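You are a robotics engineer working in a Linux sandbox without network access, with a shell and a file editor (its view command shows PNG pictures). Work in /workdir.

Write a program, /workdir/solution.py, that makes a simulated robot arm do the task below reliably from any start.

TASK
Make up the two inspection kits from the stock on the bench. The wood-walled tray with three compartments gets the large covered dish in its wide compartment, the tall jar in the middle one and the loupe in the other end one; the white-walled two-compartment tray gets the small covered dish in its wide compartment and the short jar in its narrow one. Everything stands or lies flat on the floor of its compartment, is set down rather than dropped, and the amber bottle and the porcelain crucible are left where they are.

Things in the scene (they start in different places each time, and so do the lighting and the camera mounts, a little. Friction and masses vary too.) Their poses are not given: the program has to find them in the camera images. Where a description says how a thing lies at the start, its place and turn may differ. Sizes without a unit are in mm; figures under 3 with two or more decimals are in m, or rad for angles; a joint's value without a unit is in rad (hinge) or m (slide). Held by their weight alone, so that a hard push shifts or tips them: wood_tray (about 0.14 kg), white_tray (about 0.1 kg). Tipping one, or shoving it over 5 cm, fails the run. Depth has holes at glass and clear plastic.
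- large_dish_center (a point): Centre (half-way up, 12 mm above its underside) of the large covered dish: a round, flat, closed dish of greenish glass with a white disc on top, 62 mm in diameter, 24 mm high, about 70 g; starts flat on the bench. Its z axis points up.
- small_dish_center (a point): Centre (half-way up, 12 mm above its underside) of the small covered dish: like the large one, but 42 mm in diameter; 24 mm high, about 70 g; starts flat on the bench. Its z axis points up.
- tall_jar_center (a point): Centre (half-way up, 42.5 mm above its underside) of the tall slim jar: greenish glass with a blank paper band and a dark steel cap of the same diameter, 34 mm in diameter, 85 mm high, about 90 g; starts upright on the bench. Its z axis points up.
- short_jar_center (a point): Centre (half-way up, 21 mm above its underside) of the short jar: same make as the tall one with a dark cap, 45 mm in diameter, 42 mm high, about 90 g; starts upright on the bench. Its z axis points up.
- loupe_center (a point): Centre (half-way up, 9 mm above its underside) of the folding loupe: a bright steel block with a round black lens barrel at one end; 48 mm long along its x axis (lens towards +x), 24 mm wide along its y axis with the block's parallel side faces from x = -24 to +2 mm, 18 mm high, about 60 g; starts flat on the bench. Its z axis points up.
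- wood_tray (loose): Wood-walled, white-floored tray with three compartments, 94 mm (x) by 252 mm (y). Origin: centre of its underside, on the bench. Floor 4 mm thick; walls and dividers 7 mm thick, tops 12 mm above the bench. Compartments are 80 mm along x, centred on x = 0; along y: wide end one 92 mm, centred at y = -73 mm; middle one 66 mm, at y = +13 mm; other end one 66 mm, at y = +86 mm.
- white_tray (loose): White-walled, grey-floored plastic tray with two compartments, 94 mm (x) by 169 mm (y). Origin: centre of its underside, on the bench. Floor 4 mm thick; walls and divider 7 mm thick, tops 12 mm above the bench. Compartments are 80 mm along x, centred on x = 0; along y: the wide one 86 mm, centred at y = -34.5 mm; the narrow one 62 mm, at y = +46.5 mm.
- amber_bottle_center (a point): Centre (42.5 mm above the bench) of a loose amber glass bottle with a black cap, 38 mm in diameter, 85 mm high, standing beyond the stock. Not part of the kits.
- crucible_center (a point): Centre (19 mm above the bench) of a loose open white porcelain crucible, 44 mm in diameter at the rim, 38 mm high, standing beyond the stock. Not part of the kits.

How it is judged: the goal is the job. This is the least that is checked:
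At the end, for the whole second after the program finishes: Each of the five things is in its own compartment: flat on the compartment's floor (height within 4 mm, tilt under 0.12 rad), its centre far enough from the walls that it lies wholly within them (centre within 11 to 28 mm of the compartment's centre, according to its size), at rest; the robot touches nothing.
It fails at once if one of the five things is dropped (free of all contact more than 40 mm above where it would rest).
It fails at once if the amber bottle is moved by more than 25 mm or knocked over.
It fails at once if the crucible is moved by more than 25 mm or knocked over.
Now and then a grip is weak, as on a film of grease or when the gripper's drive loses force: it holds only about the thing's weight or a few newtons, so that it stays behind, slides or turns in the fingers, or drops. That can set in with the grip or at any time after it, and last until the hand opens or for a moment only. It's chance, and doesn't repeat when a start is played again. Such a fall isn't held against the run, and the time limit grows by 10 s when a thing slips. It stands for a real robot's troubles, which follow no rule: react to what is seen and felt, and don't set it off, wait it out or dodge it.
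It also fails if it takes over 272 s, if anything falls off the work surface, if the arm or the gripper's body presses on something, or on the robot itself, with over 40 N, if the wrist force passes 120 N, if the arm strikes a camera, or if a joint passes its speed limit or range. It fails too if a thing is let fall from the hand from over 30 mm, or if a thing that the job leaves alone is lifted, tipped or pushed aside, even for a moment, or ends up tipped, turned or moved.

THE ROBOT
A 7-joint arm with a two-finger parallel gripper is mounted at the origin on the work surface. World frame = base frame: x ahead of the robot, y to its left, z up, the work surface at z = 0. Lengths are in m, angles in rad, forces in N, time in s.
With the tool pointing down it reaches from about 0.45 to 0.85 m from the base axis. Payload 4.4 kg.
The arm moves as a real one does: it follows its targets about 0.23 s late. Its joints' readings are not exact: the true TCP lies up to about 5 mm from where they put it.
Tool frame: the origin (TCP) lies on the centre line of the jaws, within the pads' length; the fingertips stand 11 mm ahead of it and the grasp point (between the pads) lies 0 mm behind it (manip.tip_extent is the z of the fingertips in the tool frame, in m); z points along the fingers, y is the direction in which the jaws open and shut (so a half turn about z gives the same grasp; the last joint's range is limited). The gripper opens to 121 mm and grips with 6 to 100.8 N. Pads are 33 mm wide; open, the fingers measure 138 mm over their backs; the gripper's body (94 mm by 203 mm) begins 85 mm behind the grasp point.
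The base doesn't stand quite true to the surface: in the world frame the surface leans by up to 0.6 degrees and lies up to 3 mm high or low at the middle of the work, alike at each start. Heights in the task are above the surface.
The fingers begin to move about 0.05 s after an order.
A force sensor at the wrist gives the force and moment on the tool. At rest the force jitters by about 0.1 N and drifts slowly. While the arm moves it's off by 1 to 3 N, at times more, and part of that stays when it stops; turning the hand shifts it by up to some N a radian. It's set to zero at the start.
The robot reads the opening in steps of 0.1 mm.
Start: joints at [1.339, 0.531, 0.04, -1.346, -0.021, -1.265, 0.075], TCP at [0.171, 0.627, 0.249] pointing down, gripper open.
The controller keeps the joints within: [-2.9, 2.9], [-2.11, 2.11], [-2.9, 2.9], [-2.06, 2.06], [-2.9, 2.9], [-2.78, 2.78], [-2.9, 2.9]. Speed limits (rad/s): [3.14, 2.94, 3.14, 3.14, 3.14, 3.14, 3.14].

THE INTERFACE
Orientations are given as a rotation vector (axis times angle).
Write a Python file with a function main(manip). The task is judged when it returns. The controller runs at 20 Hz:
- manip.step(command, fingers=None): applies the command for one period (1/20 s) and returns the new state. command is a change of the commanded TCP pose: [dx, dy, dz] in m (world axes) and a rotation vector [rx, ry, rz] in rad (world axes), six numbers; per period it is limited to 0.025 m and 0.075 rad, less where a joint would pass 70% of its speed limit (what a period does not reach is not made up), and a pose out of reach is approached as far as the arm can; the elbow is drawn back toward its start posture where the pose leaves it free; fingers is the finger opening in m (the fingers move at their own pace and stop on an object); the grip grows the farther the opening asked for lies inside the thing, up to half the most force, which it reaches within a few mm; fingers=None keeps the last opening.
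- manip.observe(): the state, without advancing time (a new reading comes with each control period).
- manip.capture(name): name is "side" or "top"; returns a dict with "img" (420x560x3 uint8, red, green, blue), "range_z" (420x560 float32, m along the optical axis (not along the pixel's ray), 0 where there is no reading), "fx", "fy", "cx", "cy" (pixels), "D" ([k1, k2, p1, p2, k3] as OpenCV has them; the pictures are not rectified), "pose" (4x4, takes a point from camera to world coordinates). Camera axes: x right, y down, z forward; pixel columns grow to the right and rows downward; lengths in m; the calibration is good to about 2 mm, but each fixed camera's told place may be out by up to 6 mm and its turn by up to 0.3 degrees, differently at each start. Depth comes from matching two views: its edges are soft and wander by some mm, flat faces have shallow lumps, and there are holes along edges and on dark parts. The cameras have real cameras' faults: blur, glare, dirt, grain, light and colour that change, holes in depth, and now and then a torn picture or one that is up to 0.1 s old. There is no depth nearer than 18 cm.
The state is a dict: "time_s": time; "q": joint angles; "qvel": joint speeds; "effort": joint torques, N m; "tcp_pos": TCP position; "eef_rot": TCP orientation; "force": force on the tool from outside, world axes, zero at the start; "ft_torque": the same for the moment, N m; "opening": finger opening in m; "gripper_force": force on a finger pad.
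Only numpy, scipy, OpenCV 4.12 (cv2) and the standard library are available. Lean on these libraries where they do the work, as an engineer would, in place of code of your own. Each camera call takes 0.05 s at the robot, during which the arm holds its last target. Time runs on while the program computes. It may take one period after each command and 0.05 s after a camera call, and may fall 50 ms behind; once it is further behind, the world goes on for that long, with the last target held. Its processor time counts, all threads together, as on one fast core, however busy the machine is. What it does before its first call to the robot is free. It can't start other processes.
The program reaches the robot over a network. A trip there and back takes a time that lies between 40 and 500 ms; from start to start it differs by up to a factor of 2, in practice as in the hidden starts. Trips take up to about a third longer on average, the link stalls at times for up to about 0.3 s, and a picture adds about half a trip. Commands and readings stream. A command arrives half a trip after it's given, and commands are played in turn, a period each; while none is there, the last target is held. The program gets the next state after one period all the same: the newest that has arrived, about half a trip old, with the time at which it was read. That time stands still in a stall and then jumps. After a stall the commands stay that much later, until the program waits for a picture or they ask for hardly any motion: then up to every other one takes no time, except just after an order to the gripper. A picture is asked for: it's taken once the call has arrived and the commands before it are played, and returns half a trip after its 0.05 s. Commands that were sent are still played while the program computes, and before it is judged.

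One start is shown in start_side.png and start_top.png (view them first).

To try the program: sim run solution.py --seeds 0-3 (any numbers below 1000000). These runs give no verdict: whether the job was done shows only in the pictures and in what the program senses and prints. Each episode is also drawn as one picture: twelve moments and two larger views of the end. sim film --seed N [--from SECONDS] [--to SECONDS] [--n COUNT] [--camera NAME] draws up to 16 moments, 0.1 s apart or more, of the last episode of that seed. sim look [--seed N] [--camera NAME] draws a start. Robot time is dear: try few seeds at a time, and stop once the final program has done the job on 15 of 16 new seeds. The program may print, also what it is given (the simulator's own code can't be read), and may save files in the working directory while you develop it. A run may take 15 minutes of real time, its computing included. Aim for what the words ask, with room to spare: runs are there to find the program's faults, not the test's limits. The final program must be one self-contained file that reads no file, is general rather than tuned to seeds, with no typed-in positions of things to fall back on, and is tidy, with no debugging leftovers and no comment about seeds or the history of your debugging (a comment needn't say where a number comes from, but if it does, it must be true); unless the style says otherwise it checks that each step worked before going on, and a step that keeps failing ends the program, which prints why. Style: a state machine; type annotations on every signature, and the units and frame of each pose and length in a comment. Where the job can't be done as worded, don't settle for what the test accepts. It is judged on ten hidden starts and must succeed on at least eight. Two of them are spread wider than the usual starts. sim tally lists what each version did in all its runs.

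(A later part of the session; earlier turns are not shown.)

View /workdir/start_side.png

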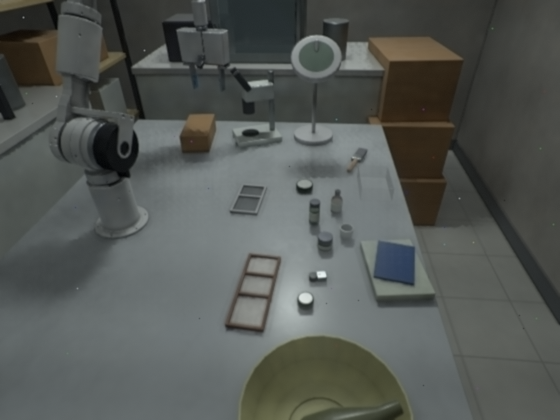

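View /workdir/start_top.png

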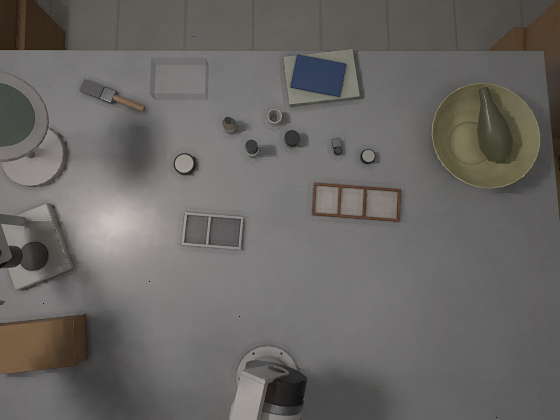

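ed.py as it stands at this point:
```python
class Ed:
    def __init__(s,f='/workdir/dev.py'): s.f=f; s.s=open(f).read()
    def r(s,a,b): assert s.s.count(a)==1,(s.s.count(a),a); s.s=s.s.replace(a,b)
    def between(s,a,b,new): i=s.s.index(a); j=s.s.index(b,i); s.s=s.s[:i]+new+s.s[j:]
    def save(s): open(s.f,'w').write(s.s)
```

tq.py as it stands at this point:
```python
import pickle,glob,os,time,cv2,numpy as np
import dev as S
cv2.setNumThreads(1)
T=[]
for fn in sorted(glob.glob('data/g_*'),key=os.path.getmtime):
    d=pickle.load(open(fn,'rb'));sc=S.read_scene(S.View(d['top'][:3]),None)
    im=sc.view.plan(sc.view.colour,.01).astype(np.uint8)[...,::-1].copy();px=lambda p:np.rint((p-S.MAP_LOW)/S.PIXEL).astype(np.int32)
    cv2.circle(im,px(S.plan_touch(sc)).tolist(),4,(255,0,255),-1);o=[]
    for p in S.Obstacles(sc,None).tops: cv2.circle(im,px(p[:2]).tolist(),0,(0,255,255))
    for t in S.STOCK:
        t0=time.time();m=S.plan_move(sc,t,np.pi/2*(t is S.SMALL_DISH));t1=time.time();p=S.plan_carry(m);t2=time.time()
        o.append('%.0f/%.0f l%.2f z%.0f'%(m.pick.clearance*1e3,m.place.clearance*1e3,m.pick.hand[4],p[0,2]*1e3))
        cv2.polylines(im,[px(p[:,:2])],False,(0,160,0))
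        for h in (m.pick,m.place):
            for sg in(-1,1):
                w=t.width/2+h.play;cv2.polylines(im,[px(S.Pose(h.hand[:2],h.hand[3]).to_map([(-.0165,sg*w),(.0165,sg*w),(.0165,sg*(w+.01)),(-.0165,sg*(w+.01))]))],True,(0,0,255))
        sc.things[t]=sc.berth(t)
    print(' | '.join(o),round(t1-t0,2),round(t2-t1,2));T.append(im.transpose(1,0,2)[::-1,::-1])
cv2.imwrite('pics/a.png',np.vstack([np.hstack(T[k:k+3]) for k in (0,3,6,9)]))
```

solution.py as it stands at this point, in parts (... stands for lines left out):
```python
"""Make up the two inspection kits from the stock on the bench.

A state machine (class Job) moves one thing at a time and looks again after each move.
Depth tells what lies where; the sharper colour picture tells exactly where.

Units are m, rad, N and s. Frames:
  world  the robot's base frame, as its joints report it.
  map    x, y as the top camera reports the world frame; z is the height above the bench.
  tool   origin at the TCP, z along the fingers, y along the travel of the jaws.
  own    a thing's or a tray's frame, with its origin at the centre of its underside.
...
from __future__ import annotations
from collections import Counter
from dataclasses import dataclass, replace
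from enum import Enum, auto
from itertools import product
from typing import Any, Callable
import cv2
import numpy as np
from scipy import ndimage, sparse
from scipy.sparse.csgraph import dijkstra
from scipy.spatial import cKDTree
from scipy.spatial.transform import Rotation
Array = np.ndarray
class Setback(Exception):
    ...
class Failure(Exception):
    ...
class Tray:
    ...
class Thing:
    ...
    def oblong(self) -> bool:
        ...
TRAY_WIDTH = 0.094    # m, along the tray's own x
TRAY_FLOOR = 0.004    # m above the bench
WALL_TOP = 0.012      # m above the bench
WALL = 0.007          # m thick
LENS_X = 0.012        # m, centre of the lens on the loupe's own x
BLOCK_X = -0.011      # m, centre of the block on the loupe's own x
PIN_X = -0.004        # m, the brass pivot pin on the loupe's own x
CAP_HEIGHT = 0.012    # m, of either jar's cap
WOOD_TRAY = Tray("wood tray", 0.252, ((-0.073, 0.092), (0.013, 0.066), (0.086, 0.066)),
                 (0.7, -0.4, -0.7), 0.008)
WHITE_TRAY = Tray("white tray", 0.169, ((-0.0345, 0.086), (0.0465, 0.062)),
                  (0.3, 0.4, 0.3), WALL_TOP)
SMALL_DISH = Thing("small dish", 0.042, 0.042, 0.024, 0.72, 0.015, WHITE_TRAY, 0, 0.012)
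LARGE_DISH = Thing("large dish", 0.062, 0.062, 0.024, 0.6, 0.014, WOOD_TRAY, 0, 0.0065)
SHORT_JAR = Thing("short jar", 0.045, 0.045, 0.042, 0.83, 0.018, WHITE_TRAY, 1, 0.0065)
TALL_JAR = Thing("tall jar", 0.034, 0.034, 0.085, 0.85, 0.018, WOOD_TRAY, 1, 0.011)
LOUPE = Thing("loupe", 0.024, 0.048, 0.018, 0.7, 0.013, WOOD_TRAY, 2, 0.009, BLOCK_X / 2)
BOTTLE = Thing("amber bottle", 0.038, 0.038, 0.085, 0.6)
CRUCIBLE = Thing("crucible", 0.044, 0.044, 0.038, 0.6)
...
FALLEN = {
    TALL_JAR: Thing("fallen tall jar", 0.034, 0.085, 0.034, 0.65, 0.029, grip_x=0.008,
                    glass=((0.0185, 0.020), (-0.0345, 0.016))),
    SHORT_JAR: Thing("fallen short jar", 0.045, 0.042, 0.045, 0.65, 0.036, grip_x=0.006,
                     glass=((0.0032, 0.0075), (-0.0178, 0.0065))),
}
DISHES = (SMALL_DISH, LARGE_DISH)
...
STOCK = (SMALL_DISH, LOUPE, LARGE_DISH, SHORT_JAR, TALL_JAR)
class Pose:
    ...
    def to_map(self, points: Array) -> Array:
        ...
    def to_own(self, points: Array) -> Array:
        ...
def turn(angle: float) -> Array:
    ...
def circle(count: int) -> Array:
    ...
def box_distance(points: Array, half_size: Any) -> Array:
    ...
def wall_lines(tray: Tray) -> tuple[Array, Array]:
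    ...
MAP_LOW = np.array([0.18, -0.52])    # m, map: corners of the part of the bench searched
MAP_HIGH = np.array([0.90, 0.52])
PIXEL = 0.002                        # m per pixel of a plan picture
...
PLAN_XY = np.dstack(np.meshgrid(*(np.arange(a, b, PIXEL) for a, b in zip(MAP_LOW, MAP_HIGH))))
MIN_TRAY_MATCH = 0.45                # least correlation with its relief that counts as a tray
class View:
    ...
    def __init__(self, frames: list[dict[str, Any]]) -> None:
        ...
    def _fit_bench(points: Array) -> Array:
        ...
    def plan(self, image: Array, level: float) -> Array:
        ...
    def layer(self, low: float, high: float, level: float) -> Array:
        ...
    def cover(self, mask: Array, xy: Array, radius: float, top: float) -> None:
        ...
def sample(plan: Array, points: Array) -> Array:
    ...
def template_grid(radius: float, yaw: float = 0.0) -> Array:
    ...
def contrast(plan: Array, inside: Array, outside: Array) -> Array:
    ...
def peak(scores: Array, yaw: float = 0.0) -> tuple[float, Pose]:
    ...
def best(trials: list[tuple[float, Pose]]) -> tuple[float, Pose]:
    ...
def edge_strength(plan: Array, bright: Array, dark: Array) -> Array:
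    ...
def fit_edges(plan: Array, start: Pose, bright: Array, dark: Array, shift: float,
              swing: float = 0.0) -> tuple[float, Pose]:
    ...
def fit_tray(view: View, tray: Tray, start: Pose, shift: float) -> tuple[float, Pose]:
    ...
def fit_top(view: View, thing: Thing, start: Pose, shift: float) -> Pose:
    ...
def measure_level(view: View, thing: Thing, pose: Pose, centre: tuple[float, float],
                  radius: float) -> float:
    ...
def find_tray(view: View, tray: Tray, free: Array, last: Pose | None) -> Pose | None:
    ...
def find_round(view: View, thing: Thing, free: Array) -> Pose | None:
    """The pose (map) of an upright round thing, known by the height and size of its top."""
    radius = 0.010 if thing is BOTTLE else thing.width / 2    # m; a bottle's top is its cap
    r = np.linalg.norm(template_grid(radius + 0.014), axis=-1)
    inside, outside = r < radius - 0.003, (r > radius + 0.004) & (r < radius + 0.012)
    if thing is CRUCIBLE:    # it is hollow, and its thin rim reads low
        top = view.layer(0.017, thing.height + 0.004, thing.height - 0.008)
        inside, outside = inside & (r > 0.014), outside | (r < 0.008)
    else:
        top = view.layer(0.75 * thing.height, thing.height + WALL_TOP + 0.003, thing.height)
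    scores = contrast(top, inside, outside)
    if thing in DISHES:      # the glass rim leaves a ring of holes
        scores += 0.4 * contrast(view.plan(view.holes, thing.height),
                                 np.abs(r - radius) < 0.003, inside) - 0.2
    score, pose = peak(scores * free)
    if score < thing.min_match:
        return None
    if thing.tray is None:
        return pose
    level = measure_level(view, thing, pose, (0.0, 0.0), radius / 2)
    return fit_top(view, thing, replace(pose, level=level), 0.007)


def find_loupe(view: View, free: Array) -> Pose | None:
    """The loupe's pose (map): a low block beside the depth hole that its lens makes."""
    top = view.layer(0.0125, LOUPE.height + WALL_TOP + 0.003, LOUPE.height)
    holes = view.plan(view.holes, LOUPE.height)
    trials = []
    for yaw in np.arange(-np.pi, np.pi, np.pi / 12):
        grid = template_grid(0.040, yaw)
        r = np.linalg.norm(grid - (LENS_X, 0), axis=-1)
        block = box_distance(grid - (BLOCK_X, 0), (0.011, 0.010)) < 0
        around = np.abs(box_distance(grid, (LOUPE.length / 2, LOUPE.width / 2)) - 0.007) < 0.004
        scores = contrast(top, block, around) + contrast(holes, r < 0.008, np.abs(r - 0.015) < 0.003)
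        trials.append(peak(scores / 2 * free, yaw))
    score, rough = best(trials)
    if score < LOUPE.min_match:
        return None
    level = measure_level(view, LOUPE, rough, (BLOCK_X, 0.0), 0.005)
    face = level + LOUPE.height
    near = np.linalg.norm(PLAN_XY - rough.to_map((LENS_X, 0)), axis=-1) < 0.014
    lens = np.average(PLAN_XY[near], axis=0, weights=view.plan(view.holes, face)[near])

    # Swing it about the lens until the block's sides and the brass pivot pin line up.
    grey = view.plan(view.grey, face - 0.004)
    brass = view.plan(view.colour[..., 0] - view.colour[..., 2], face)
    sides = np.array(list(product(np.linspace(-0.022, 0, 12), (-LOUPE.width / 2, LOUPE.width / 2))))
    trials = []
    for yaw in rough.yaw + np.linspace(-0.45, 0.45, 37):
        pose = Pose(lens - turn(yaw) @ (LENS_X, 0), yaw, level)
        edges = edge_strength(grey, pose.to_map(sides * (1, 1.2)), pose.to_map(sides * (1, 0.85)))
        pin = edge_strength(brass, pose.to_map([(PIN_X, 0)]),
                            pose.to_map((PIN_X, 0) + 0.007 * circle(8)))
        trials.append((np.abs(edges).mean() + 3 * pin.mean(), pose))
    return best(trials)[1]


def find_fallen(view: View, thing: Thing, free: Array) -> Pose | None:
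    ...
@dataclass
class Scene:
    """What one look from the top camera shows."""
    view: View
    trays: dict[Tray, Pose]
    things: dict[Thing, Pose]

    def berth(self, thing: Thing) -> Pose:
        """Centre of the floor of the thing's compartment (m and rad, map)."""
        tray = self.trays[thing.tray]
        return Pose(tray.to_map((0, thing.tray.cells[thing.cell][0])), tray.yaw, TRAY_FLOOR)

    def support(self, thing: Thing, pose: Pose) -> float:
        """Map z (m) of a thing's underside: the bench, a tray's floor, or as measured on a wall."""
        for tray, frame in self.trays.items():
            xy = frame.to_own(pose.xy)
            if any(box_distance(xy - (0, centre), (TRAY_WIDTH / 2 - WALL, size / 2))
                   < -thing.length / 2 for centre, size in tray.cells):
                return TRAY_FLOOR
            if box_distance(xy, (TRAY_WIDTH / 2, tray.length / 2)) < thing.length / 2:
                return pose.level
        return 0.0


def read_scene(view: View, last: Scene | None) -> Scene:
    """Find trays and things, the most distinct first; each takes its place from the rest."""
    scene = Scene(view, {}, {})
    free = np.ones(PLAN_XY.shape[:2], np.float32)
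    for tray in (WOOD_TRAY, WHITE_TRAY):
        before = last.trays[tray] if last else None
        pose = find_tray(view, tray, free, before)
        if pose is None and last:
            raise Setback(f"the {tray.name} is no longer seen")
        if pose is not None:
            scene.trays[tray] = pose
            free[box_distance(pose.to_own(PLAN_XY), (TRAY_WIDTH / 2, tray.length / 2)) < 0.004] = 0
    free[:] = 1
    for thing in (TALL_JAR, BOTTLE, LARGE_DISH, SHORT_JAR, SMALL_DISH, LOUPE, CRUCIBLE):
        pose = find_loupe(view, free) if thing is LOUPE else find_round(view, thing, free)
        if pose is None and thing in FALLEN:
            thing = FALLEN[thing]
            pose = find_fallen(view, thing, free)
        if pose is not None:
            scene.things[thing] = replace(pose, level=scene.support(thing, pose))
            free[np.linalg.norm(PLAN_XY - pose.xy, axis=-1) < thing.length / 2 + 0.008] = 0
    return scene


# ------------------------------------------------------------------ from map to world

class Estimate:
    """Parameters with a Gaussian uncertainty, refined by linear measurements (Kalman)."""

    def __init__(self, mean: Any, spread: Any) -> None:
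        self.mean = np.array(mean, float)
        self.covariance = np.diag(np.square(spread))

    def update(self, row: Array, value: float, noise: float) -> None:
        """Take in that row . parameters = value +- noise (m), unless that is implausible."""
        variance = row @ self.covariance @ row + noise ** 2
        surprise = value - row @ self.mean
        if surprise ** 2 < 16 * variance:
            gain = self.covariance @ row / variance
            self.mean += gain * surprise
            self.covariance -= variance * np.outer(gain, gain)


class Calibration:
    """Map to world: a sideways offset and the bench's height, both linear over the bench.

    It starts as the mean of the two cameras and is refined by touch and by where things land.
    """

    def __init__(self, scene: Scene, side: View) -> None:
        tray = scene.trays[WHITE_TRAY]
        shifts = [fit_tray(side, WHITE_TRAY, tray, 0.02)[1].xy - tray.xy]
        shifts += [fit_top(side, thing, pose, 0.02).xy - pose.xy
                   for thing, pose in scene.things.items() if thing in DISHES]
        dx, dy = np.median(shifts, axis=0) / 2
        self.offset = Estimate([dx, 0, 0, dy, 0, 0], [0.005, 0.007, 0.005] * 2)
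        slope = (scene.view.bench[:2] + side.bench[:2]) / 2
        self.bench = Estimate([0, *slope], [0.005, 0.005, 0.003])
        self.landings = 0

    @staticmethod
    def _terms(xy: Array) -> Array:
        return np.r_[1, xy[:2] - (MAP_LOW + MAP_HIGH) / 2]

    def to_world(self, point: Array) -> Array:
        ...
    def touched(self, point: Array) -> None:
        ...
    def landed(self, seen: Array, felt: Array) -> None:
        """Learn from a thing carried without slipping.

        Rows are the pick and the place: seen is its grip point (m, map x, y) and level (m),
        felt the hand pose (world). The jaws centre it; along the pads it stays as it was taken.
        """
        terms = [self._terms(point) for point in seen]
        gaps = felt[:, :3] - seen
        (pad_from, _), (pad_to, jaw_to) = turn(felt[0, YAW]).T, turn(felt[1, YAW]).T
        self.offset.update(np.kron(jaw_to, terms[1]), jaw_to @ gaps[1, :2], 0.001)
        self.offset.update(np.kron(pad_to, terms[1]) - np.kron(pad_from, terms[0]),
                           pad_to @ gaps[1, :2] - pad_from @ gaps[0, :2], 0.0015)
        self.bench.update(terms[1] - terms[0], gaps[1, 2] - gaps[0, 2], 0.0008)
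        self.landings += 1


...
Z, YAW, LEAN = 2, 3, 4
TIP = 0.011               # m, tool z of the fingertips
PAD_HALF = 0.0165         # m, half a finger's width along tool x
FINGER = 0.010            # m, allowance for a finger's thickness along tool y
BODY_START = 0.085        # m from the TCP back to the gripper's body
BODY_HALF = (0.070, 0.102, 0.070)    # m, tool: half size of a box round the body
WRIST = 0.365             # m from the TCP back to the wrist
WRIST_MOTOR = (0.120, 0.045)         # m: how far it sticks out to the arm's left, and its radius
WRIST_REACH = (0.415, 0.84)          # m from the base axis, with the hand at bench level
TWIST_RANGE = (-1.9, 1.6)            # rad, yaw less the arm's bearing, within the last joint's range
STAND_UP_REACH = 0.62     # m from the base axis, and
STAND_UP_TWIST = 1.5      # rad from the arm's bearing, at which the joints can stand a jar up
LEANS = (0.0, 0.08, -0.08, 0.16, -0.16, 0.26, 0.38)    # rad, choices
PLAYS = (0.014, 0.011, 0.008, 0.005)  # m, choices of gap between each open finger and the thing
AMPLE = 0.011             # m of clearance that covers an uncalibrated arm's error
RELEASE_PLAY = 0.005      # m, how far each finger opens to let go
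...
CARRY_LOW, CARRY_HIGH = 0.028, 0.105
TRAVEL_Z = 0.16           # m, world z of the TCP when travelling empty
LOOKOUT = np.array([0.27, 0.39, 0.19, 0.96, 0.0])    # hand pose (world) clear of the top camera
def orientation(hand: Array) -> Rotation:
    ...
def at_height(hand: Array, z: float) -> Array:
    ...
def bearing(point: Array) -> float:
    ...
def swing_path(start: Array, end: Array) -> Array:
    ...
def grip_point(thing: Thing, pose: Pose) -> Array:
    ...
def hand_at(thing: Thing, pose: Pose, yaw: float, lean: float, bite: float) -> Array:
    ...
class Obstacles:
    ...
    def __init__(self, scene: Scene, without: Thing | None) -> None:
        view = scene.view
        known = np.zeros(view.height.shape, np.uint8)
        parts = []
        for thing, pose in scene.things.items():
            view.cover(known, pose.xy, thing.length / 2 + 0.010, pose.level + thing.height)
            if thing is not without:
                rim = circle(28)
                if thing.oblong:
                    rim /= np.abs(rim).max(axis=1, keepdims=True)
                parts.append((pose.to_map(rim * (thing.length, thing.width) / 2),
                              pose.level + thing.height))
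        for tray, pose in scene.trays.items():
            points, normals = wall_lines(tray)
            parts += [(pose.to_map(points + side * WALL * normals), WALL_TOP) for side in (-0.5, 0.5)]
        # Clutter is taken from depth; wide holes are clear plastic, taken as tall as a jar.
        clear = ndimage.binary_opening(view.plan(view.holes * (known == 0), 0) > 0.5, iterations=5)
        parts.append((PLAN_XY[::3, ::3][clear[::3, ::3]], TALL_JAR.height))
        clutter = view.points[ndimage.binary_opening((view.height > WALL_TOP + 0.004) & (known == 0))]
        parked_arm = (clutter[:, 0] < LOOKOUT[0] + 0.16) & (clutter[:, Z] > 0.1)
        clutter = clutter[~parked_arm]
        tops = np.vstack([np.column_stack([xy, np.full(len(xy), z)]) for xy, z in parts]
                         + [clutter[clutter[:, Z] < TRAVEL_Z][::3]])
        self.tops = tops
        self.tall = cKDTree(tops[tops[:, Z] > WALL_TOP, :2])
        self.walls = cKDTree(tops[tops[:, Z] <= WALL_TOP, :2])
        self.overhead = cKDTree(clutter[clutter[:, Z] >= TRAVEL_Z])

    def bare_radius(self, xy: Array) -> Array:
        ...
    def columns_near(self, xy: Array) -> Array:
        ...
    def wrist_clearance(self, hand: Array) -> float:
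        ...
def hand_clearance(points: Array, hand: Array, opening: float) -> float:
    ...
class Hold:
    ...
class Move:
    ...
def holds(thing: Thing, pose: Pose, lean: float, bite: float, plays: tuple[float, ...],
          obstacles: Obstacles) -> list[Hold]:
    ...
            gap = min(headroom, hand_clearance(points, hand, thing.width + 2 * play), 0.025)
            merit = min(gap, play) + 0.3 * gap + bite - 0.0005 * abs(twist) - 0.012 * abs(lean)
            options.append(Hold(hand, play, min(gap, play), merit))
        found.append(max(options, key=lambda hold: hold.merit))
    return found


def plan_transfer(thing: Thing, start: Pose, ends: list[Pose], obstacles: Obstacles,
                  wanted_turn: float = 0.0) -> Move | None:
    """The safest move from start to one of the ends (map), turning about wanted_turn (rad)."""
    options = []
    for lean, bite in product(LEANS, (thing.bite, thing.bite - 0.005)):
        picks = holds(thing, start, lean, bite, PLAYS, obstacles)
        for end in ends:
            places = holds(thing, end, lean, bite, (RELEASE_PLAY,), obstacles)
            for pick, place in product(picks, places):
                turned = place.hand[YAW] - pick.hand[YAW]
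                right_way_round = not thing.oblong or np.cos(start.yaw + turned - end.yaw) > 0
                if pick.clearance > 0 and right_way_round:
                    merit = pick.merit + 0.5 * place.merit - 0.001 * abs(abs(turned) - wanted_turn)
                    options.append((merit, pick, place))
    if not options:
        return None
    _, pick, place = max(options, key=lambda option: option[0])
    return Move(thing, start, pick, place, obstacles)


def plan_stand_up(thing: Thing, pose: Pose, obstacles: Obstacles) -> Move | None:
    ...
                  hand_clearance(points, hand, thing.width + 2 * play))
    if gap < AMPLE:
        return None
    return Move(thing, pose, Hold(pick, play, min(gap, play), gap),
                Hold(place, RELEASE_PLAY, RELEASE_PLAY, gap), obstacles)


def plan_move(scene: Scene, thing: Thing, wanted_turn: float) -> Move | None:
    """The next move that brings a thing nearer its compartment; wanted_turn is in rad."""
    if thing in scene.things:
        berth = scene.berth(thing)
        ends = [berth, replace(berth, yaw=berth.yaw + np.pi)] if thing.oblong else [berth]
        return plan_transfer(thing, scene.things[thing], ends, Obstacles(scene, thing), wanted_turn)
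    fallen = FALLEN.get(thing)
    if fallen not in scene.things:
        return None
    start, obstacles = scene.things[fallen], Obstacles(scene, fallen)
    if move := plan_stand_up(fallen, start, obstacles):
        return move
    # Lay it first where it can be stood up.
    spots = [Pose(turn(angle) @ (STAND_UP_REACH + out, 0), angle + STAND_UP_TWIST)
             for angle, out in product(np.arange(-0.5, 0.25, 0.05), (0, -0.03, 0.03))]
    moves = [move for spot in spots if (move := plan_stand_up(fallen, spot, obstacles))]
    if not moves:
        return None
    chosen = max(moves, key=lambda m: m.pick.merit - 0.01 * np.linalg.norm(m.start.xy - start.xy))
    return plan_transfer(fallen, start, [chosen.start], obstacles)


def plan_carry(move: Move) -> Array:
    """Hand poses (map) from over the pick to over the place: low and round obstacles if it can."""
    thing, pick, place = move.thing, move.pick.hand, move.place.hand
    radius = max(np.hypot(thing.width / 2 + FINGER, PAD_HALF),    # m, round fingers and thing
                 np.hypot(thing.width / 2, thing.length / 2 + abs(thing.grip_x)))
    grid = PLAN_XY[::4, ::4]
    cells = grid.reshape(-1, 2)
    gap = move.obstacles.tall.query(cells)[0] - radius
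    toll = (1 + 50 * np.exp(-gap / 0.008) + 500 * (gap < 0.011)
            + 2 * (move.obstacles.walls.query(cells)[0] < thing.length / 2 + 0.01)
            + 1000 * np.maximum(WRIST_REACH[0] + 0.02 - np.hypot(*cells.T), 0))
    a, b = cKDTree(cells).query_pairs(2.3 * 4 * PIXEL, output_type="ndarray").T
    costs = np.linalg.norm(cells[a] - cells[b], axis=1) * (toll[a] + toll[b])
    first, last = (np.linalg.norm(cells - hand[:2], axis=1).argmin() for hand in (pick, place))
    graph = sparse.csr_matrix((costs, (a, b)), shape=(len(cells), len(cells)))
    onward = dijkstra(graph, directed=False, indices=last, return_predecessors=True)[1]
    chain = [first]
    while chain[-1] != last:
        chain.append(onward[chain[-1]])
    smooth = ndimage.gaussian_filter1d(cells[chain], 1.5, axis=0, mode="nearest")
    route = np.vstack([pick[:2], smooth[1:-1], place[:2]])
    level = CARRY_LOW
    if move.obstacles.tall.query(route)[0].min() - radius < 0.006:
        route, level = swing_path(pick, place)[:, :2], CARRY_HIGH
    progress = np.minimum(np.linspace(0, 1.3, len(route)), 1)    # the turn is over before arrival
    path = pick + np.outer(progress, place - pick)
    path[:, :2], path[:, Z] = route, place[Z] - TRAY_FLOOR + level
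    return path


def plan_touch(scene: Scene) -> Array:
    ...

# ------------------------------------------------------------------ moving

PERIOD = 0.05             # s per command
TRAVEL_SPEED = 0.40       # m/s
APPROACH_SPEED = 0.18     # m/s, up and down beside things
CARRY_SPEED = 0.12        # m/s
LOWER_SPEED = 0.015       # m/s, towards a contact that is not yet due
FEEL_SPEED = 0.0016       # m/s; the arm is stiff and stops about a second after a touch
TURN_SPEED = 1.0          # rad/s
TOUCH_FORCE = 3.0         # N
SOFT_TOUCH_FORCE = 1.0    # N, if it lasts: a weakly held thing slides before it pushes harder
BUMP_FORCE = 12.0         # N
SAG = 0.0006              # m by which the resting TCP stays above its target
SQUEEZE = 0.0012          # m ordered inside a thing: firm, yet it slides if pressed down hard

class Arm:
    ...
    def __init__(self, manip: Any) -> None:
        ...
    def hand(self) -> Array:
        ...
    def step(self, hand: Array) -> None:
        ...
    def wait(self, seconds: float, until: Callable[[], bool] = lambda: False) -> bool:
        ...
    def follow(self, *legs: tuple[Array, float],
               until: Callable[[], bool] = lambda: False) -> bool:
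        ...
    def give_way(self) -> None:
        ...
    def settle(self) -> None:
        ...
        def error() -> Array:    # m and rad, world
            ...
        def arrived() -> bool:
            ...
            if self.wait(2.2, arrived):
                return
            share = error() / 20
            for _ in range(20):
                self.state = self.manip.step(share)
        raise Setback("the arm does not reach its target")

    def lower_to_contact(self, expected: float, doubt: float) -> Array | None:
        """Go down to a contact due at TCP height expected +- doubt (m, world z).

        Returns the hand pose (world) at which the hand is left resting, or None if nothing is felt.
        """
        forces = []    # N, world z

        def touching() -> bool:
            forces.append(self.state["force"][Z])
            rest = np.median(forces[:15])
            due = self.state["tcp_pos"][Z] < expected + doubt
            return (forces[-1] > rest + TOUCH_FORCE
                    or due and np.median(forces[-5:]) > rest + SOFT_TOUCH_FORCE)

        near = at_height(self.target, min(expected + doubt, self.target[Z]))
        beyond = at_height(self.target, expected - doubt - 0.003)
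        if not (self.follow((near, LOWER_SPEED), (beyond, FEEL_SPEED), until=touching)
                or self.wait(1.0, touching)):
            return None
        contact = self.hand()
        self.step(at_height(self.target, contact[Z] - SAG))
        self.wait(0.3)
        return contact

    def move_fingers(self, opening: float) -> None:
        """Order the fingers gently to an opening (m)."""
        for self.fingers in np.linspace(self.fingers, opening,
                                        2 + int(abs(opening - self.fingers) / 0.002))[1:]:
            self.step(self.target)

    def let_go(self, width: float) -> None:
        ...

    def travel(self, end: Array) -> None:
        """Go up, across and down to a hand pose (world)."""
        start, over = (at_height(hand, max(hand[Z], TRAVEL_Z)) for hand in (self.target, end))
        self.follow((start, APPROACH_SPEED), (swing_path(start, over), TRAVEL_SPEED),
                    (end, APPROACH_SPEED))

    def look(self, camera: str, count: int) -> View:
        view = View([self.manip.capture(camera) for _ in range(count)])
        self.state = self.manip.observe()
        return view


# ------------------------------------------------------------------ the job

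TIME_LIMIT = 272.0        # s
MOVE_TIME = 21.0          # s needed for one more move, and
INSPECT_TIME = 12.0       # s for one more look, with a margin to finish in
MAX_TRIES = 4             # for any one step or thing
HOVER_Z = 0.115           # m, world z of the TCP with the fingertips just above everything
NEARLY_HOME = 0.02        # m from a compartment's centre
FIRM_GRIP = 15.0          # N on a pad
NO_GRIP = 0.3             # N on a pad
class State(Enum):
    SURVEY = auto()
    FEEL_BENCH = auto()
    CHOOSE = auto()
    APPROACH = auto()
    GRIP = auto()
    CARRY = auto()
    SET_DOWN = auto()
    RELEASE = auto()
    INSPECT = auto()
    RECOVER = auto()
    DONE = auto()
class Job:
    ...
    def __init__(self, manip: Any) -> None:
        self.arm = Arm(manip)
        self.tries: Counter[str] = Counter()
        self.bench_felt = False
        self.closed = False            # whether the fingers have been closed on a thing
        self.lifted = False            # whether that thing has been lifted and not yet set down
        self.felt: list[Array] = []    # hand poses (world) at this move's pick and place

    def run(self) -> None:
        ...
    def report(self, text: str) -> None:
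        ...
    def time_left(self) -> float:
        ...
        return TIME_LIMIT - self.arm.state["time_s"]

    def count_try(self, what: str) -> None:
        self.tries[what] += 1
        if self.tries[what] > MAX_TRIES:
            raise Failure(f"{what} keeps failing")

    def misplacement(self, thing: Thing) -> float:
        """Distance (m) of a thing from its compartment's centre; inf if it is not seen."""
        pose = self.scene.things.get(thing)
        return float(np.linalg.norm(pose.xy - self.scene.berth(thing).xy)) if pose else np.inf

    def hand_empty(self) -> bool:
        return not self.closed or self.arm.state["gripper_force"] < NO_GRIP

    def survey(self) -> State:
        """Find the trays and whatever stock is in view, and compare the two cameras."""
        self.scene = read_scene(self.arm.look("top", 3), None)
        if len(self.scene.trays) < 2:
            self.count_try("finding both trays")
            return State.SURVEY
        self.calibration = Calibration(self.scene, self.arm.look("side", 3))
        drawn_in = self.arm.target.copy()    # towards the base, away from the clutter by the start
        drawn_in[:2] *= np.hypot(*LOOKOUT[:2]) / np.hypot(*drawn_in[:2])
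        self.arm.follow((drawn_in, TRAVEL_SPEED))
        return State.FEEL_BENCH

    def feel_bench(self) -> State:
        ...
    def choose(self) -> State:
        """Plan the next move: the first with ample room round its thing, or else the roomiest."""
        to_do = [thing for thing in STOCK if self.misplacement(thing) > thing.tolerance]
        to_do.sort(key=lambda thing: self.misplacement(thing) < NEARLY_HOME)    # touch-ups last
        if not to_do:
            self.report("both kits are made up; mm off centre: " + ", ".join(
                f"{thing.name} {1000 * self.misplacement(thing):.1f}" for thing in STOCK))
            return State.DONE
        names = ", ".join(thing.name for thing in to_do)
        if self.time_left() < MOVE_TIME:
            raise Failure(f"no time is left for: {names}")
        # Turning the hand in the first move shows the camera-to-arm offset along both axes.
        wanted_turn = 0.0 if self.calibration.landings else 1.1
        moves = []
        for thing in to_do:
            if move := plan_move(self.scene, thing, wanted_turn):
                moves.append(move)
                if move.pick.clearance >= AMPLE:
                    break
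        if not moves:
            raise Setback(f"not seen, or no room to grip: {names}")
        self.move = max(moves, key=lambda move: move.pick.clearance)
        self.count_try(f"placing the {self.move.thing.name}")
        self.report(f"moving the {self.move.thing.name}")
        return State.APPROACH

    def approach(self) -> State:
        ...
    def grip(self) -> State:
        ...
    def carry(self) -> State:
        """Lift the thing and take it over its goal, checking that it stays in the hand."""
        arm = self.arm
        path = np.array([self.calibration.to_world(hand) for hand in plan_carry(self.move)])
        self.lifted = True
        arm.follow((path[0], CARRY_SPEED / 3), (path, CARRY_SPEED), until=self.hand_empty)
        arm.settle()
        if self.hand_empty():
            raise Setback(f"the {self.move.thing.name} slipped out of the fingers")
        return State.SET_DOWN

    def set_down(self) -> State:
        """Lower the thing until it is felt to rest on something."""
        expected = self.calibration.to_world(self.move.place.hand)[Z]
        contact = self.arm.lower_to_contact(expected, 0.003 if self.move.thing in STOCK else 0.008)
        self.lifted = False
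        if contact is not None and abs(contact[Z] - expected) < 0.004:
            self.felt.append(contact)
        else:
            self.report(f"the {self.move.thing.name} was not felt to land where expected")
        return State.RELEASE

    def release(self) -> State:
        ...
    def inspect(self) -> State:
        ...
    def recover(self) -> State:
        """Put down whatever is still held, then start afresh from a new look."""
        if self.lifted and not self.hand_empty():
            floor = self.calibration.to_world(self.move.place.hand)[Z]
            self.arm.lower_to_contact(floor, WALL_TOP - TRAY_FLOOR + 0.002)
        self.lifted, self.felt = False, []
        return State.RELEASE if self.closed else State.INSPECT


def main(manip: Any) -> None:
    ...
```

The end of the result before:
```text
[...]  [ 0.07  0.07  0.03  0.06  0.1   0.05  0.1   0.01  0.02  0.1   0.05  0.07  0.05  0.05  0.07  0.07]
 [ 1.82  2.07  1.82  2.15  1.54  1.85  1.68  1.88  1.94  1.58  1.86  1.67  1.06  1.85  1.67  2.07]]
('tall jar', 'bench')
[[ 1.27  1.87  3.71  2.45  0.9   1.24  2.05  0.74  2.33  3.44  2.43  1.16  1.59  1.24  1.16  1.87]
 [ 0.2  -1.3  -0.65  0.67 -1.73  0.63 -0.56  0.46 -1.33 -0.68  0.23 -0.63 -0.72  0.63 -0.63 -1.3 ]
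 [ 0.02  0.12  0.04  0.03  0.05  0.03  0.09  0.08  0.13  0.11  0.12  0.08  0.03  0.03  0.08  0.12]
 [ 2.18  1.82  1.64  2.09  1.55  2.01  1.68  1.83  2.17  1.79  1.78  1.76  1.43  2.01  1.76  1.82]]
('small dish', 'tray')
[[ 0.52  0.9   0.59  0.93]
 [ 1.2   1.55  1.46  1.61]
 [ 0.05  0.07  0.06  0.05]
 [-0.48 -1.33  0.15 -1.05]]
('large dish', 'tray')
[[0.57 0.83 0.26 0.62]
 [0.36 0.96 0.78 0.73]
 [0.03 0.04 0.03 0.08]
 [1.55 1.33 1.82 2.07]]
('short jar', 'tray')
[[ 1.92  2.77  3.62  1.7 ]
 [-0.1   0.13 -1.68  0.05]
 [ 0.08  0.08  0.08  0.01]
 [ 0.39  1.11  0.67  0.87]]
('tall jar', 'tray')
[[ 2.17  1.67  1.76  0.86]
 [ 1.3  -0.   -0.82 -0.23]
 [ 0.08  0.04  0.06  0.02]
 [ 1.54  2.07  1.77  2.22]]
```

```bash
cd /workdir; python3 - <<'E'
from ed import Ed
e=Ed()
e.r('''    if thing.tray is None:
        return pose
    level = measure_level(view, thing, pose, (0.0, 0.0), radius / 2)
    return fit_top(view, thing, replace(pose, level=level), 0.007)
''','''    if thing not in STOCK:
        return Pose(centroid(top, pose.xy, radius + 0.010))
    level = measure_level(view, thing, pose, (0.0, 0.0), radius / 2)
    face = level + thing.height
    top = view.layer(face - min(thing.height / 4, 0.012), face + 0.015, face - 0.003)
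    pose = Pose(centroid(top, pose.xy, radius + 0.010), 0.0, level)
    # The short jar's cap has the colour of its tray's floor, so depth alone must do for it.
    return pose if thing is SHORT_JAR else fit_top(view, thing, pose, 0.0025)
''')
e.r('''    near = np.linalg.norm(PLAN_XY - rough.to_map((LENS_X, 0)), axis=-1) < 0.014
    lens = np.average(PLAN_XY[near], axis=0, weights=view.plan(view.holes, face)[near])
''','''    lens = centroid(view.plan(view.holes, face), rough.to_map((LENS_X, 0)), 0.014)
''')
e.r('''def best(''','''def centroid(plan: Array, xy: Array, radius: float) -> Array:
    """Centre (m, map) of what a plan picture holds within a radius (m) of xy (m, map)."""
    near = np.linalg.norm(PLAN_XY - xy, axis=-1) < radius
    return np.average(PLAN_XY[near], axis=0, weights=plan[near] + 1e-6)


def best(''')
e.r('''            if any(box_distance(xy - (0, centre), (TRAY_WIDTH / 2 - WALL, size / 2))
                   < -thing.length / 2 for centre, size in tray.cells):
''','''            slack = -min(box_distance(xy - (0, centre), (TRAY_WIDTH / 2 - WALL, size / 2))
                         for centre, size in tray.cells)
            if slack > thing.length / 2 and pose.level < TRAY_FLOOR + 0.0033:
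''')
e.s=e.s.replace(", 0.0065)\n",", 0.0075)\n")
e.r('''ends: list[Pose], obstacles: Obstacles,
                  wanted_turn: float = 0.0) -> Move | None:
    """The safest move from start to one of the ends (map), turning about wanted_turn (rad)."""''','''ends: list[Pose], obstacles: Obstacles) -> Move | None:
    """The safest move of a thing from start to one of the ends (all map)."""''')
e.r('''0.001 * abs(abs(turned) - wanted_turn)
''','''0.001 * abs(turned)
                    if thing is SMALL_DISH:    # jaws crosswise to the loupe's calibrate both axes
                        merit -= 0.004 * abs(np.cos(place.hand[YAW] - end.yaw))
''')
e.r("thing: Thing, wanted_turn: float)","thing: Thing)");e.r("; wanted_turn is in rad.",".");e.r("Obstacles(scene, thing), wanted_turn)","Obstacles(scene, thing))")
e.between("        # Turning the hand in the first","        moves = []","");e.r("thing, wanted_turn):","thing):")
e.r("        self.landings = 0\n","");e.r("        self.landings += 1\n","")
e.r("gaps[1, :2], 0.001)","gaps[1, :2], 0.0013)");e.r("gaps[0, :2], 0.0015)","gaps[0, :2], 0.002)")
e.r('''        self.bench_felt = False
''','''        self.bench_felt = False
        self.landed: set[Thing] = set()    # things whose last move ended with a felt touch-down
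''')
e.r("if self.misplacement(thing) > thing.tolerance]","if not self.is_home(thing)]")
e.r('''    def hand_empty''','''    def is_home(self, thing: Thing) -> bool:
        """Whether a thing was set down, and is seen centred on its compartment's floor."""
        return (thing in self.landed and self.misplacement(thing) < thing.tolerance
                and self.scene.things[thing].level == TRAY_FLOOR)

    def hand_empty''')
e.r('''        self.report(f"moving the''','''        self.landed.discard(self.move.thing)
        self.report(f"moving the''')
e.r('''            self.felt.append(contact)
''','''            self.felt.append(contact)
            self.landed.add(self.move.thing)
''')
e.r('''        scores = contrast(top, block, around) + contrast(holes, r < 0.008, np.abs(r - 0.015) < 0.003)''','''        barrel = np.abs(r - 0.015) < 0.003
        scores = contrast(top, block, around) + contrast(holes, r < 0.008, barrel)'''.replace("barrel","off_lens"))
e.r("# rad, yaw less the arm's bearing, within the last joint's range","# rad of yaw from the arm's bearing that the joints allow")
e.r("WALL_TOP) for side in (-0.5, 0.5)]","WALL_TOP)\n                      for side in (-0.5, 0.5)]")
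e.r("        clutter = view.points[ndimage.binary_opening((view.height > WALL_TOP + 0.004) & (known == 0))]","        raised = (view.height > WALL_TOP + 0.004) & (known == 0)\n        clutter = view.points[ndimage.binary_opening(raised)]")
e.r('''    def _terms(xy: Array) -> Array:
''','''    def _terms(xy: Array) -> Array:
        """[1, x, y] of a point (m, map), counted from the middle of the map."""
''')
e.r('''        for self.fingers in np.linspace(self.fingers, opening,
                                        2 + int(abs(opening - self.fingers) / 0.002))[1:]:
''','''        steps = 1 + int(abs(opening - self.fingers) / (FINGER_SPEED * PERIOD))
        for order in np.linspace(self.fingers, opening, steps + 1)[1:]:
            self.fingers = float(order)
''')
e.r("TURN_SPEED = ","FINGER_SPEED = 0.04       # m/s of opening\nTURN_SPEED = ")
e.r('''count: int) -> View:
''','''count: int) -> View:
        """A view made of that many pictures."""
''')
e.r("Depth tells what lies where; the sharper colour picture tells exactly where.","Depth tells what lies where, and the sharper colour picture refines it. A thing that slips is\npicked up afresh from where it came to rest; a jar that has fallen over is first stood up.")
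e.save()
E
python3 tp.py | awk 'NR%2' | cut -c1-200; python3 tq.py | cut -c1-120
(cat dev.py inj.txt; echo "DROP={'tall jar':.05}") > i2.py
rm data/r_*; sim run dev.py --seeds 13 > o.txt; sim run i2.py --seeds 7 >> o.txt;  grep -v "touch\|cal \[\|wood tr 0\|grip 0\|carry z" o.txt
```

```text
wood tr 0.78/-0.33 white t 0.82/0.26 tall ja 0.99/0.72 amber b 1.00/0.74 large d 0.87/0.37 short j 0.99/0.55 small d 0.87/0.61 loupe 0.94/0.52 crucibl 0.86/0.65 0.09 1.63
wood tr 0.81/0.33 white t 0.83/0.27 tall ja 1.00/0.62 amber b 1.00/0.73 large d 0.89/0.33 short j 0.97/0.64 small d 0.90/0.57 loupe 0.96/1.31 crucibl 0.83/0.67 0.09 1.80
wood tr 0.86/-0.37 white t 0.86/-0.26 tall ja 0.99/0.74 amber b 1.00/0.76 large d 0.91/0.39 short j 1.00/0.57 small d 0.84/0.58 loupe 0.96/-1.83 crucibl 0.94/0.65 0.09 1.79
wood tr 0.77/0.27 white t 0.87/-0.28 tall ja 1.00/0.64 amber b 1.00/0.73 large d 0.87/0.31 short j 0.99/0.56 small d 0.89/0.58 loupe 0.93/1.31 crucibl 0.89/0.67 0.09 1.80
wood tr 0.80/-0.35 white t 0.86/-0.25 tall ja 1.00/0.66 amber b 0.99/0.71 large d 0.89/0.33 short j 1.00/0.58 small d 0.89/0.68 loupe 0.97/1.31 crucibl 0.89/0.68 0.09 1.70
wood tr 0.79/0.42 white t 0.83/0.29 tall ja 0.99/0.66 amber b 1.00/0.74 large d 0.88/0.33 short j 1.00/0.55 small d 0.88/0.61 loupe 0.89/-0.79 crucibl 0.85/0.69 0.08 1.72
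wood tr 0.81/-0.30 white t 0.84/0.23 tall ja 0.99/0.70 amber b 1.00/0.72 large d 0.85/0.29 short j 0.97/0.66 small d 0.87/0.52 loupe 0.92/-1.31 crucibl 0.77/0.58 0.09 1.74
wood tr 0.71/0.37 white t 0.89/-0.27 tall ja 0.99/0.67 amber b 1.00/0.72 large d 0.90/0.33 short j 0.99/0.51 small d 0.91/0.67 loupe 0.96/-1.83 crucibl 0.80/0.72 0.09 1.79
wood tr 0.82/-0.42 white t 0.85/-0.28 tall ja 1.00/0.68 amber b 1.00/0.73 large d 0.87/0.29 short j 1.00/0.57 small d 0.90/0.50 loupe 0.97/1.83 crucibl 0.89/0.57 0.10 1.79
wood tr 0.80/0.38 white t 0.85/-0.27 tall ja 0.99/0.65 amber b 1.00/0.75 large d 0.89/0.34 short j 0.99/0.56 small d 0.89/0.49 loupe 0.94/0.00 crucibl 0.88/0.66 0.09 1.75
wood tr 0.78/0.37 white t 0.84/0.29 tall ja 1.00/0.73 amber b 1.00/0.74 large d 0.90/0.33 short j 0.99/0.56 small d 0.89/0.59 loupe 0.97/0.52 crucibl 0.94/0.63 0.10 1.74
wood tr 0.79/0.43 white t 0.86/0.27 tall ja 0.99/0.71 amber b 1.00/0.72 large d 0.88/0.30 short j 0.99/0.58 small d 0.88/0.47 loupe 0.94/-1.83 crucibl 0.88/0.58 0.08 1.77
seed 13: ran (136.09 s, 8.22 s of it while the program computed)
  peaks (forces smoothed over 0.04 s; joint_speed as a share of its limit): {'wrist_N': 23.74, 'joint_speed': 0.4}
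  printed:
          update -2.2 sd 5.1
    [ 20.3 s] moving the small dish
          ([0.614, 0.112, 0.02, 1.396, 0.0], 0.014, 0.014) ([0.411, 0.072, 0.024, 1.369, 0.0], 0.005, 0.005)
          contact -1.2 0.041412 26.2 [ 0.68  0.7  -0.62 -2.05  0.71 -0.61 -1.8 ]
          off [1.2 1.6] 4.0
          update 1.1 sd 5.3
          update -1.5 sd 2.5
          update -1.3 sd 1.3
    [ 41.9 s] moving the loupe
          ([0.561, 0.215, 0.016, 1.259, 0.0], 0.014, 0.014) ([0.48, -0.112, 0.02, -0.095, 0.0], 0.005, 0.005)
          contact 0.0 0.023969999999999998 48.2 [ 0.09  0.67 -0.36 -1.93  0.39 -0.61 -0.43]
          off [ 2.2 -3.6] 4.0
          update 4.2 sd 5.2
          update 0.9 sd 3.1
          update -0.1 sd 1.3
    [ 64.3 s] moving the large dish
          ([0.709, -0.038, 0.021, 0.524, 0.0], 0.014, 0.014) ([0.47, -0.27, 0.025, 0.428, 0.0], 0.005, 0.005)
          contact 0.8 0.061404 26.9 [-0.41  0.63 -0.06 -1.88  0.07 -0.64 -0.94]
          off [-1.7  2.2] 4.0
          update -2.6 sd 2.0
          update 0.4 sd 2.7
          update 0.7 sd 1.1
    [ 88.0 s] moving the short jar
          ([0.652, 0.232, 0.035, 0.698, 0.0], 0.014, 0.014) ([0.427, 0.152, 0.039, 0.671, 0.0], 0.005, 0.005)
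          contact -0.1 0.044472 27.8 [ 0.62  0.56 -0.26 -2.05  0.26 -0.57 -0.5 ]
          off [ 0.8 -0.2] 4.0
          update 0.9 sd 1.8
          update -0.3 sd 2.3
          update -0.2 sd 1.0
    [109.6 s] moving the tall jar
          ([0.583, -0.276, 0.078, -0.524, 0.0], 0.014, 0.014) ([0.478, -0.185, 0.082, -0.442, 0.0], 0.005, 0.005)
    [117.7 s] the grip on the tall jar is weak; gripping again
          contact 0.1 0.033456 26.5 [-0.24  0.51 -0.08 -1.91  0.06 -0.72  0.09]
          off [-1.2  1.7] 4.0
          update -0.8 sd 1.8
          update 1.8 sd 2.1
          update 0.1 sd 0.9
    [133.4 s] both kits are made up; mm off centre: small dish 2.2, loupe 3.8, large dish 2.6, short jar 0.9, tall jar 2.1
    data/r_3608011.pkl moved [('amber bottle', 0.3), ('crucible', 0.7), ('wood tray', 0.0), ('white tray', 0.0)]
seed 13 drawn, picture: /workdir/pics/film_30_13.png
1 run
seed 7: ran (178.38 s, 9.18 s of it while the program computed)
  peaks (forces smoothed over 0.04 s; joint_speed as a share of its limit): {'wrist_N': 19.75, 'joint_speed': 0.46}
  printed:
          update -1.9 sd 5.1
    [ 23.0 s] moving the small dish
          ([0.64, 0.303, 0.02, 1.745, 0.0], 0.014, 0.014) ([0.407, 0.27, 0.024, 1.704, 0.0], 0.005, 0.005)
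          contact -0.2 0.041412 26.1 [ 0.73  0.58 -0.09 -2.    0.1  -0.56 -1.13]
          off [-3.1  0.2] 4.0
          update -3.2 sd 5.4
          update -0.1 sd 2.6
          update -0.3 sd 1.4
    [ 46.3 s] moving the loupe
          ([0.574, -0.179, 0.016, 1.184, 0.0], 0.014, 0.014) ([0.472, -0.132, 0.02, -0.108, 0.0], 0.005, 0.005)
          contact -0.3 0.023766 39.9 [ 0.04  0.66 -0.34 -1.93  0.37 -0.61 -0.43]
          off [ 2.8 -2.7] 4.0
          update 2.6 sd 5.1
          update -0.3 sd 2.9
          update -0.4 sd 0.9
    [ 70.7 s] moving the large dish
          ([0.555, 0.165, 0.021, 0.175, 0.0], 0.014, 0.014) ([0.449, -0.289, 0.025, 0.067, 0.0], 0.005, 0.005)
    [ 78.6 s] the grip on the large dish is weak; gripping again
    [ 81.0 s] the grip on the large dish is weak; gripping again
          contact -0.1 0.061404 27.1 [-0.34  0.67 -0.22 -1.85  0.23 -0.65 -0.77]
          off [-0.8 -0.1] 4.0
          update 0.2 sd 1.8
          update 0.6 sd 2.9
          update -0.2 sd 1.6
    [102.2 s] moving the short jar
          ([0.556, -0.31, 0.035, -0.698, 0.0], 0.014, 0.014) ([0.396, 0.35, 0.039, -0.74, 0.0], 0.005, 0.005)
          contact 0.3 0.044472 27.9 [ 0.91  0.63 -0.16 -1.86  0.15 -0.66  1.4 ]
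          off [ 1.9 -5.9] 4.0
          update 2.7 sd 2.3
          update -4.1 sd 3.2
          update 0.2 sd 1.5
    [134.8 s] moving the tall jar
          ([0.563, -0.108, 0.078, -0.175, 0.0], 0.014, 0.014) ([0.459, -0.204, 0.082, -0.282, 0.0], 0.005, 0.005)
       INJECT
    [146.8 s] CARRY: the tall jar slipped out of the fingers
    [153.2 s] moving the tall jar
          ([0.522, -0.208, 0.078, -0.349, 0.0], 0.014, 0.014) ([0.458, -0.204, 0.082, -0.28, 0.0], 0.005, 0.005)
          contact 0.3 0.033456 26.5 [-0.27  0.5  -0.09 -1.93  0.07 -0.71 -0.12]
          off [-0.6  1.4] 4.0
          update -0.9 sd 1.6
          update 0.9 sd 2.0
          update 0.2 sd 0.8
    [175.6 s] both kits are made up; mm off centre: small dish 2.9, loupe 3.8, large dish 0.7, short jar 5.4, tall jar 1.5
    data/r_3232165.pkl moved [('amber bottle', 0.2), ('crucible', 1.7), ('wood tray', 0.0), ('white tray', 0.3)]
seed 7 drawn, picture: /workdir/pics/film_31_7.png
1 run
Traceback (most recent call last):
  File "/workdir/tq.py", line 11, in <module>
    t0=time.time();m=S.plan_move(sc,t,np.pi/2*(t is S.SMALL_DISH));t1=time.time();p=S.plan_carry(m);t2=time.time()
                     ~~~~~~~~~~~^^^^^^^^^^^^^^^^^^^^^^^^^^^^^^^^^^
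TypeError: plan_move() takes 2 positional arguments but 3 were given
```

```bash
cd /workdir; python3 - <<'E'
from ed import Ed
e=Ed()
e.r("LOWER_SPEED = 0.015","LOWER_SPEED = 0.007")
e.r('''doubt: float) -> Array | None:
        """Go down to a contact due at TCP height expected +- doubt (m, world z).
''','''doubt: float,
                         until: Callable[[], bool] = lambda: False) -> Array | None:
        """Go down to a contact due at TCP height expected +- doubt (m, world z), or until told.
''')
e.r("return (forces[-1] > rest","return (until() or forces[-1] > rest")
e.r('''        contact = self.arm.lower_to_contact(expected, 0.003 if self.move.thing in STOCK else 0.008)
''','''        doubt = 0.003 if self.move.thing in STOCK else 0.006    # m
        contact = self.arm.lower_to_contact(expected, doubt, self.hand_empty)
        self.check_held()
''')
e.r('''        if self.hand_empty():
            raise Setback(f"the {self.move.thing.name} slipped out of the fingers")
''','''        self.check_held()
''')
e.r('''    def survey(''','''    def check_held(self) -> None:
        if self.hand_empty():
            raise Setback(f"the {self.move.thing.name} slipped out of the fingers")

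    def survey(''')
e.r("WALL_TOP - TRAY_FLOOR + 0.002)","WALL_TOP - TRAY_FLOOR + 0.002, self.hand_empty)")
e.r('''TRAY_FLOOR + level
    return path''','''TRAY_FLOOR + level
    return np.vstack([path, at_height(place, place[Z] - TRAY_FLOOR + CARRY_LOW)])''')
e.save()
E
grep -v '#D$' dev.py > solution.py; awk 'length>100' solution.py; grep -n "DBG\|LOG\|FRAMES\|MARK\|SCENES\|pickle\|print" solution.py; python3 -m pyflakes solution.py 2>&1|head; sed -i 's/,np.pi\/2\*(t is S.SMALL_DISH))/)/' tq.py; python3 tq.py | grep -c 'z1[1-9]'
sim run solution.py --seeds 100-103 | tee f1.txt | grep -v "moving the"
```

```text
986:        print(f"[{self.arm.state['time_s']:5.1f} s] {text}")
1156:        print(f"Giving up: {failure}")
0
seed 100: ran (163.51 s, 5.91 s of it while the program computed)
  peaks (forces smoothed over 0.04 s; joint_speed as a share of its limit): {'wrist_N': 29.39, 'joint_speed': 0.46}
  printed:
    [161.2 s] both kits are made up; mm off centre: small dish 7.9, loupe 7.5, large dish 4.1, short jar 3.9, tall jar 5.5
seed 101: ran (142.79 s, 6.52 s of it while the program computed)
  peaks (forces smoothed over 0.04 s; joint_speed as a share of its limit): {'wrist_N': 19.16, 'joint_speed': 0.45}
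  printed:
    [140.6 s] both kits are made up; mm off centre: small dish 0.7, loupe 8.9, large dish 3.4, short jar 0.9, tall jar 1.7
seed 102: ran (185.21 s, 6.75 s of it while the program computed)
  peaks (forces smoothed over 0.04 s; joint_speed as a share of its limit): {'wrist_N': 29.21, 'joint_speed': 0.39}
  printed:
    [182.8 s] both kits are made up; mm off centre: small dish 3.0, loupe 0.5, large dish 1.6, short jar 1.4, tall jar 2.8
seed 103: ran (144.8 s, 6.5 s of it while the program computed)
  peaks (forces smoothed over 0.04 s; joint_speed as a share of its limit): {'wrist_N': 27.8, 'joint_speed': 0.44}
  printed:
    [142.4 s] both kits are made up; mm off centre: small dish 5.4, loupe 5.4, large dish 1.5, short jar 1.6, tall jar 0.9
seed 100 drawn, picture: /workdir/pics/film_35_100.png
seed 101 drawn, picture: /workdir/pics/film_35_101.png
seed 102 drawn, picture: /workdir/pics/film_35_102.png
seed 103 drawn, picture: /workdir/pics/film_35_103.png
4 run
```

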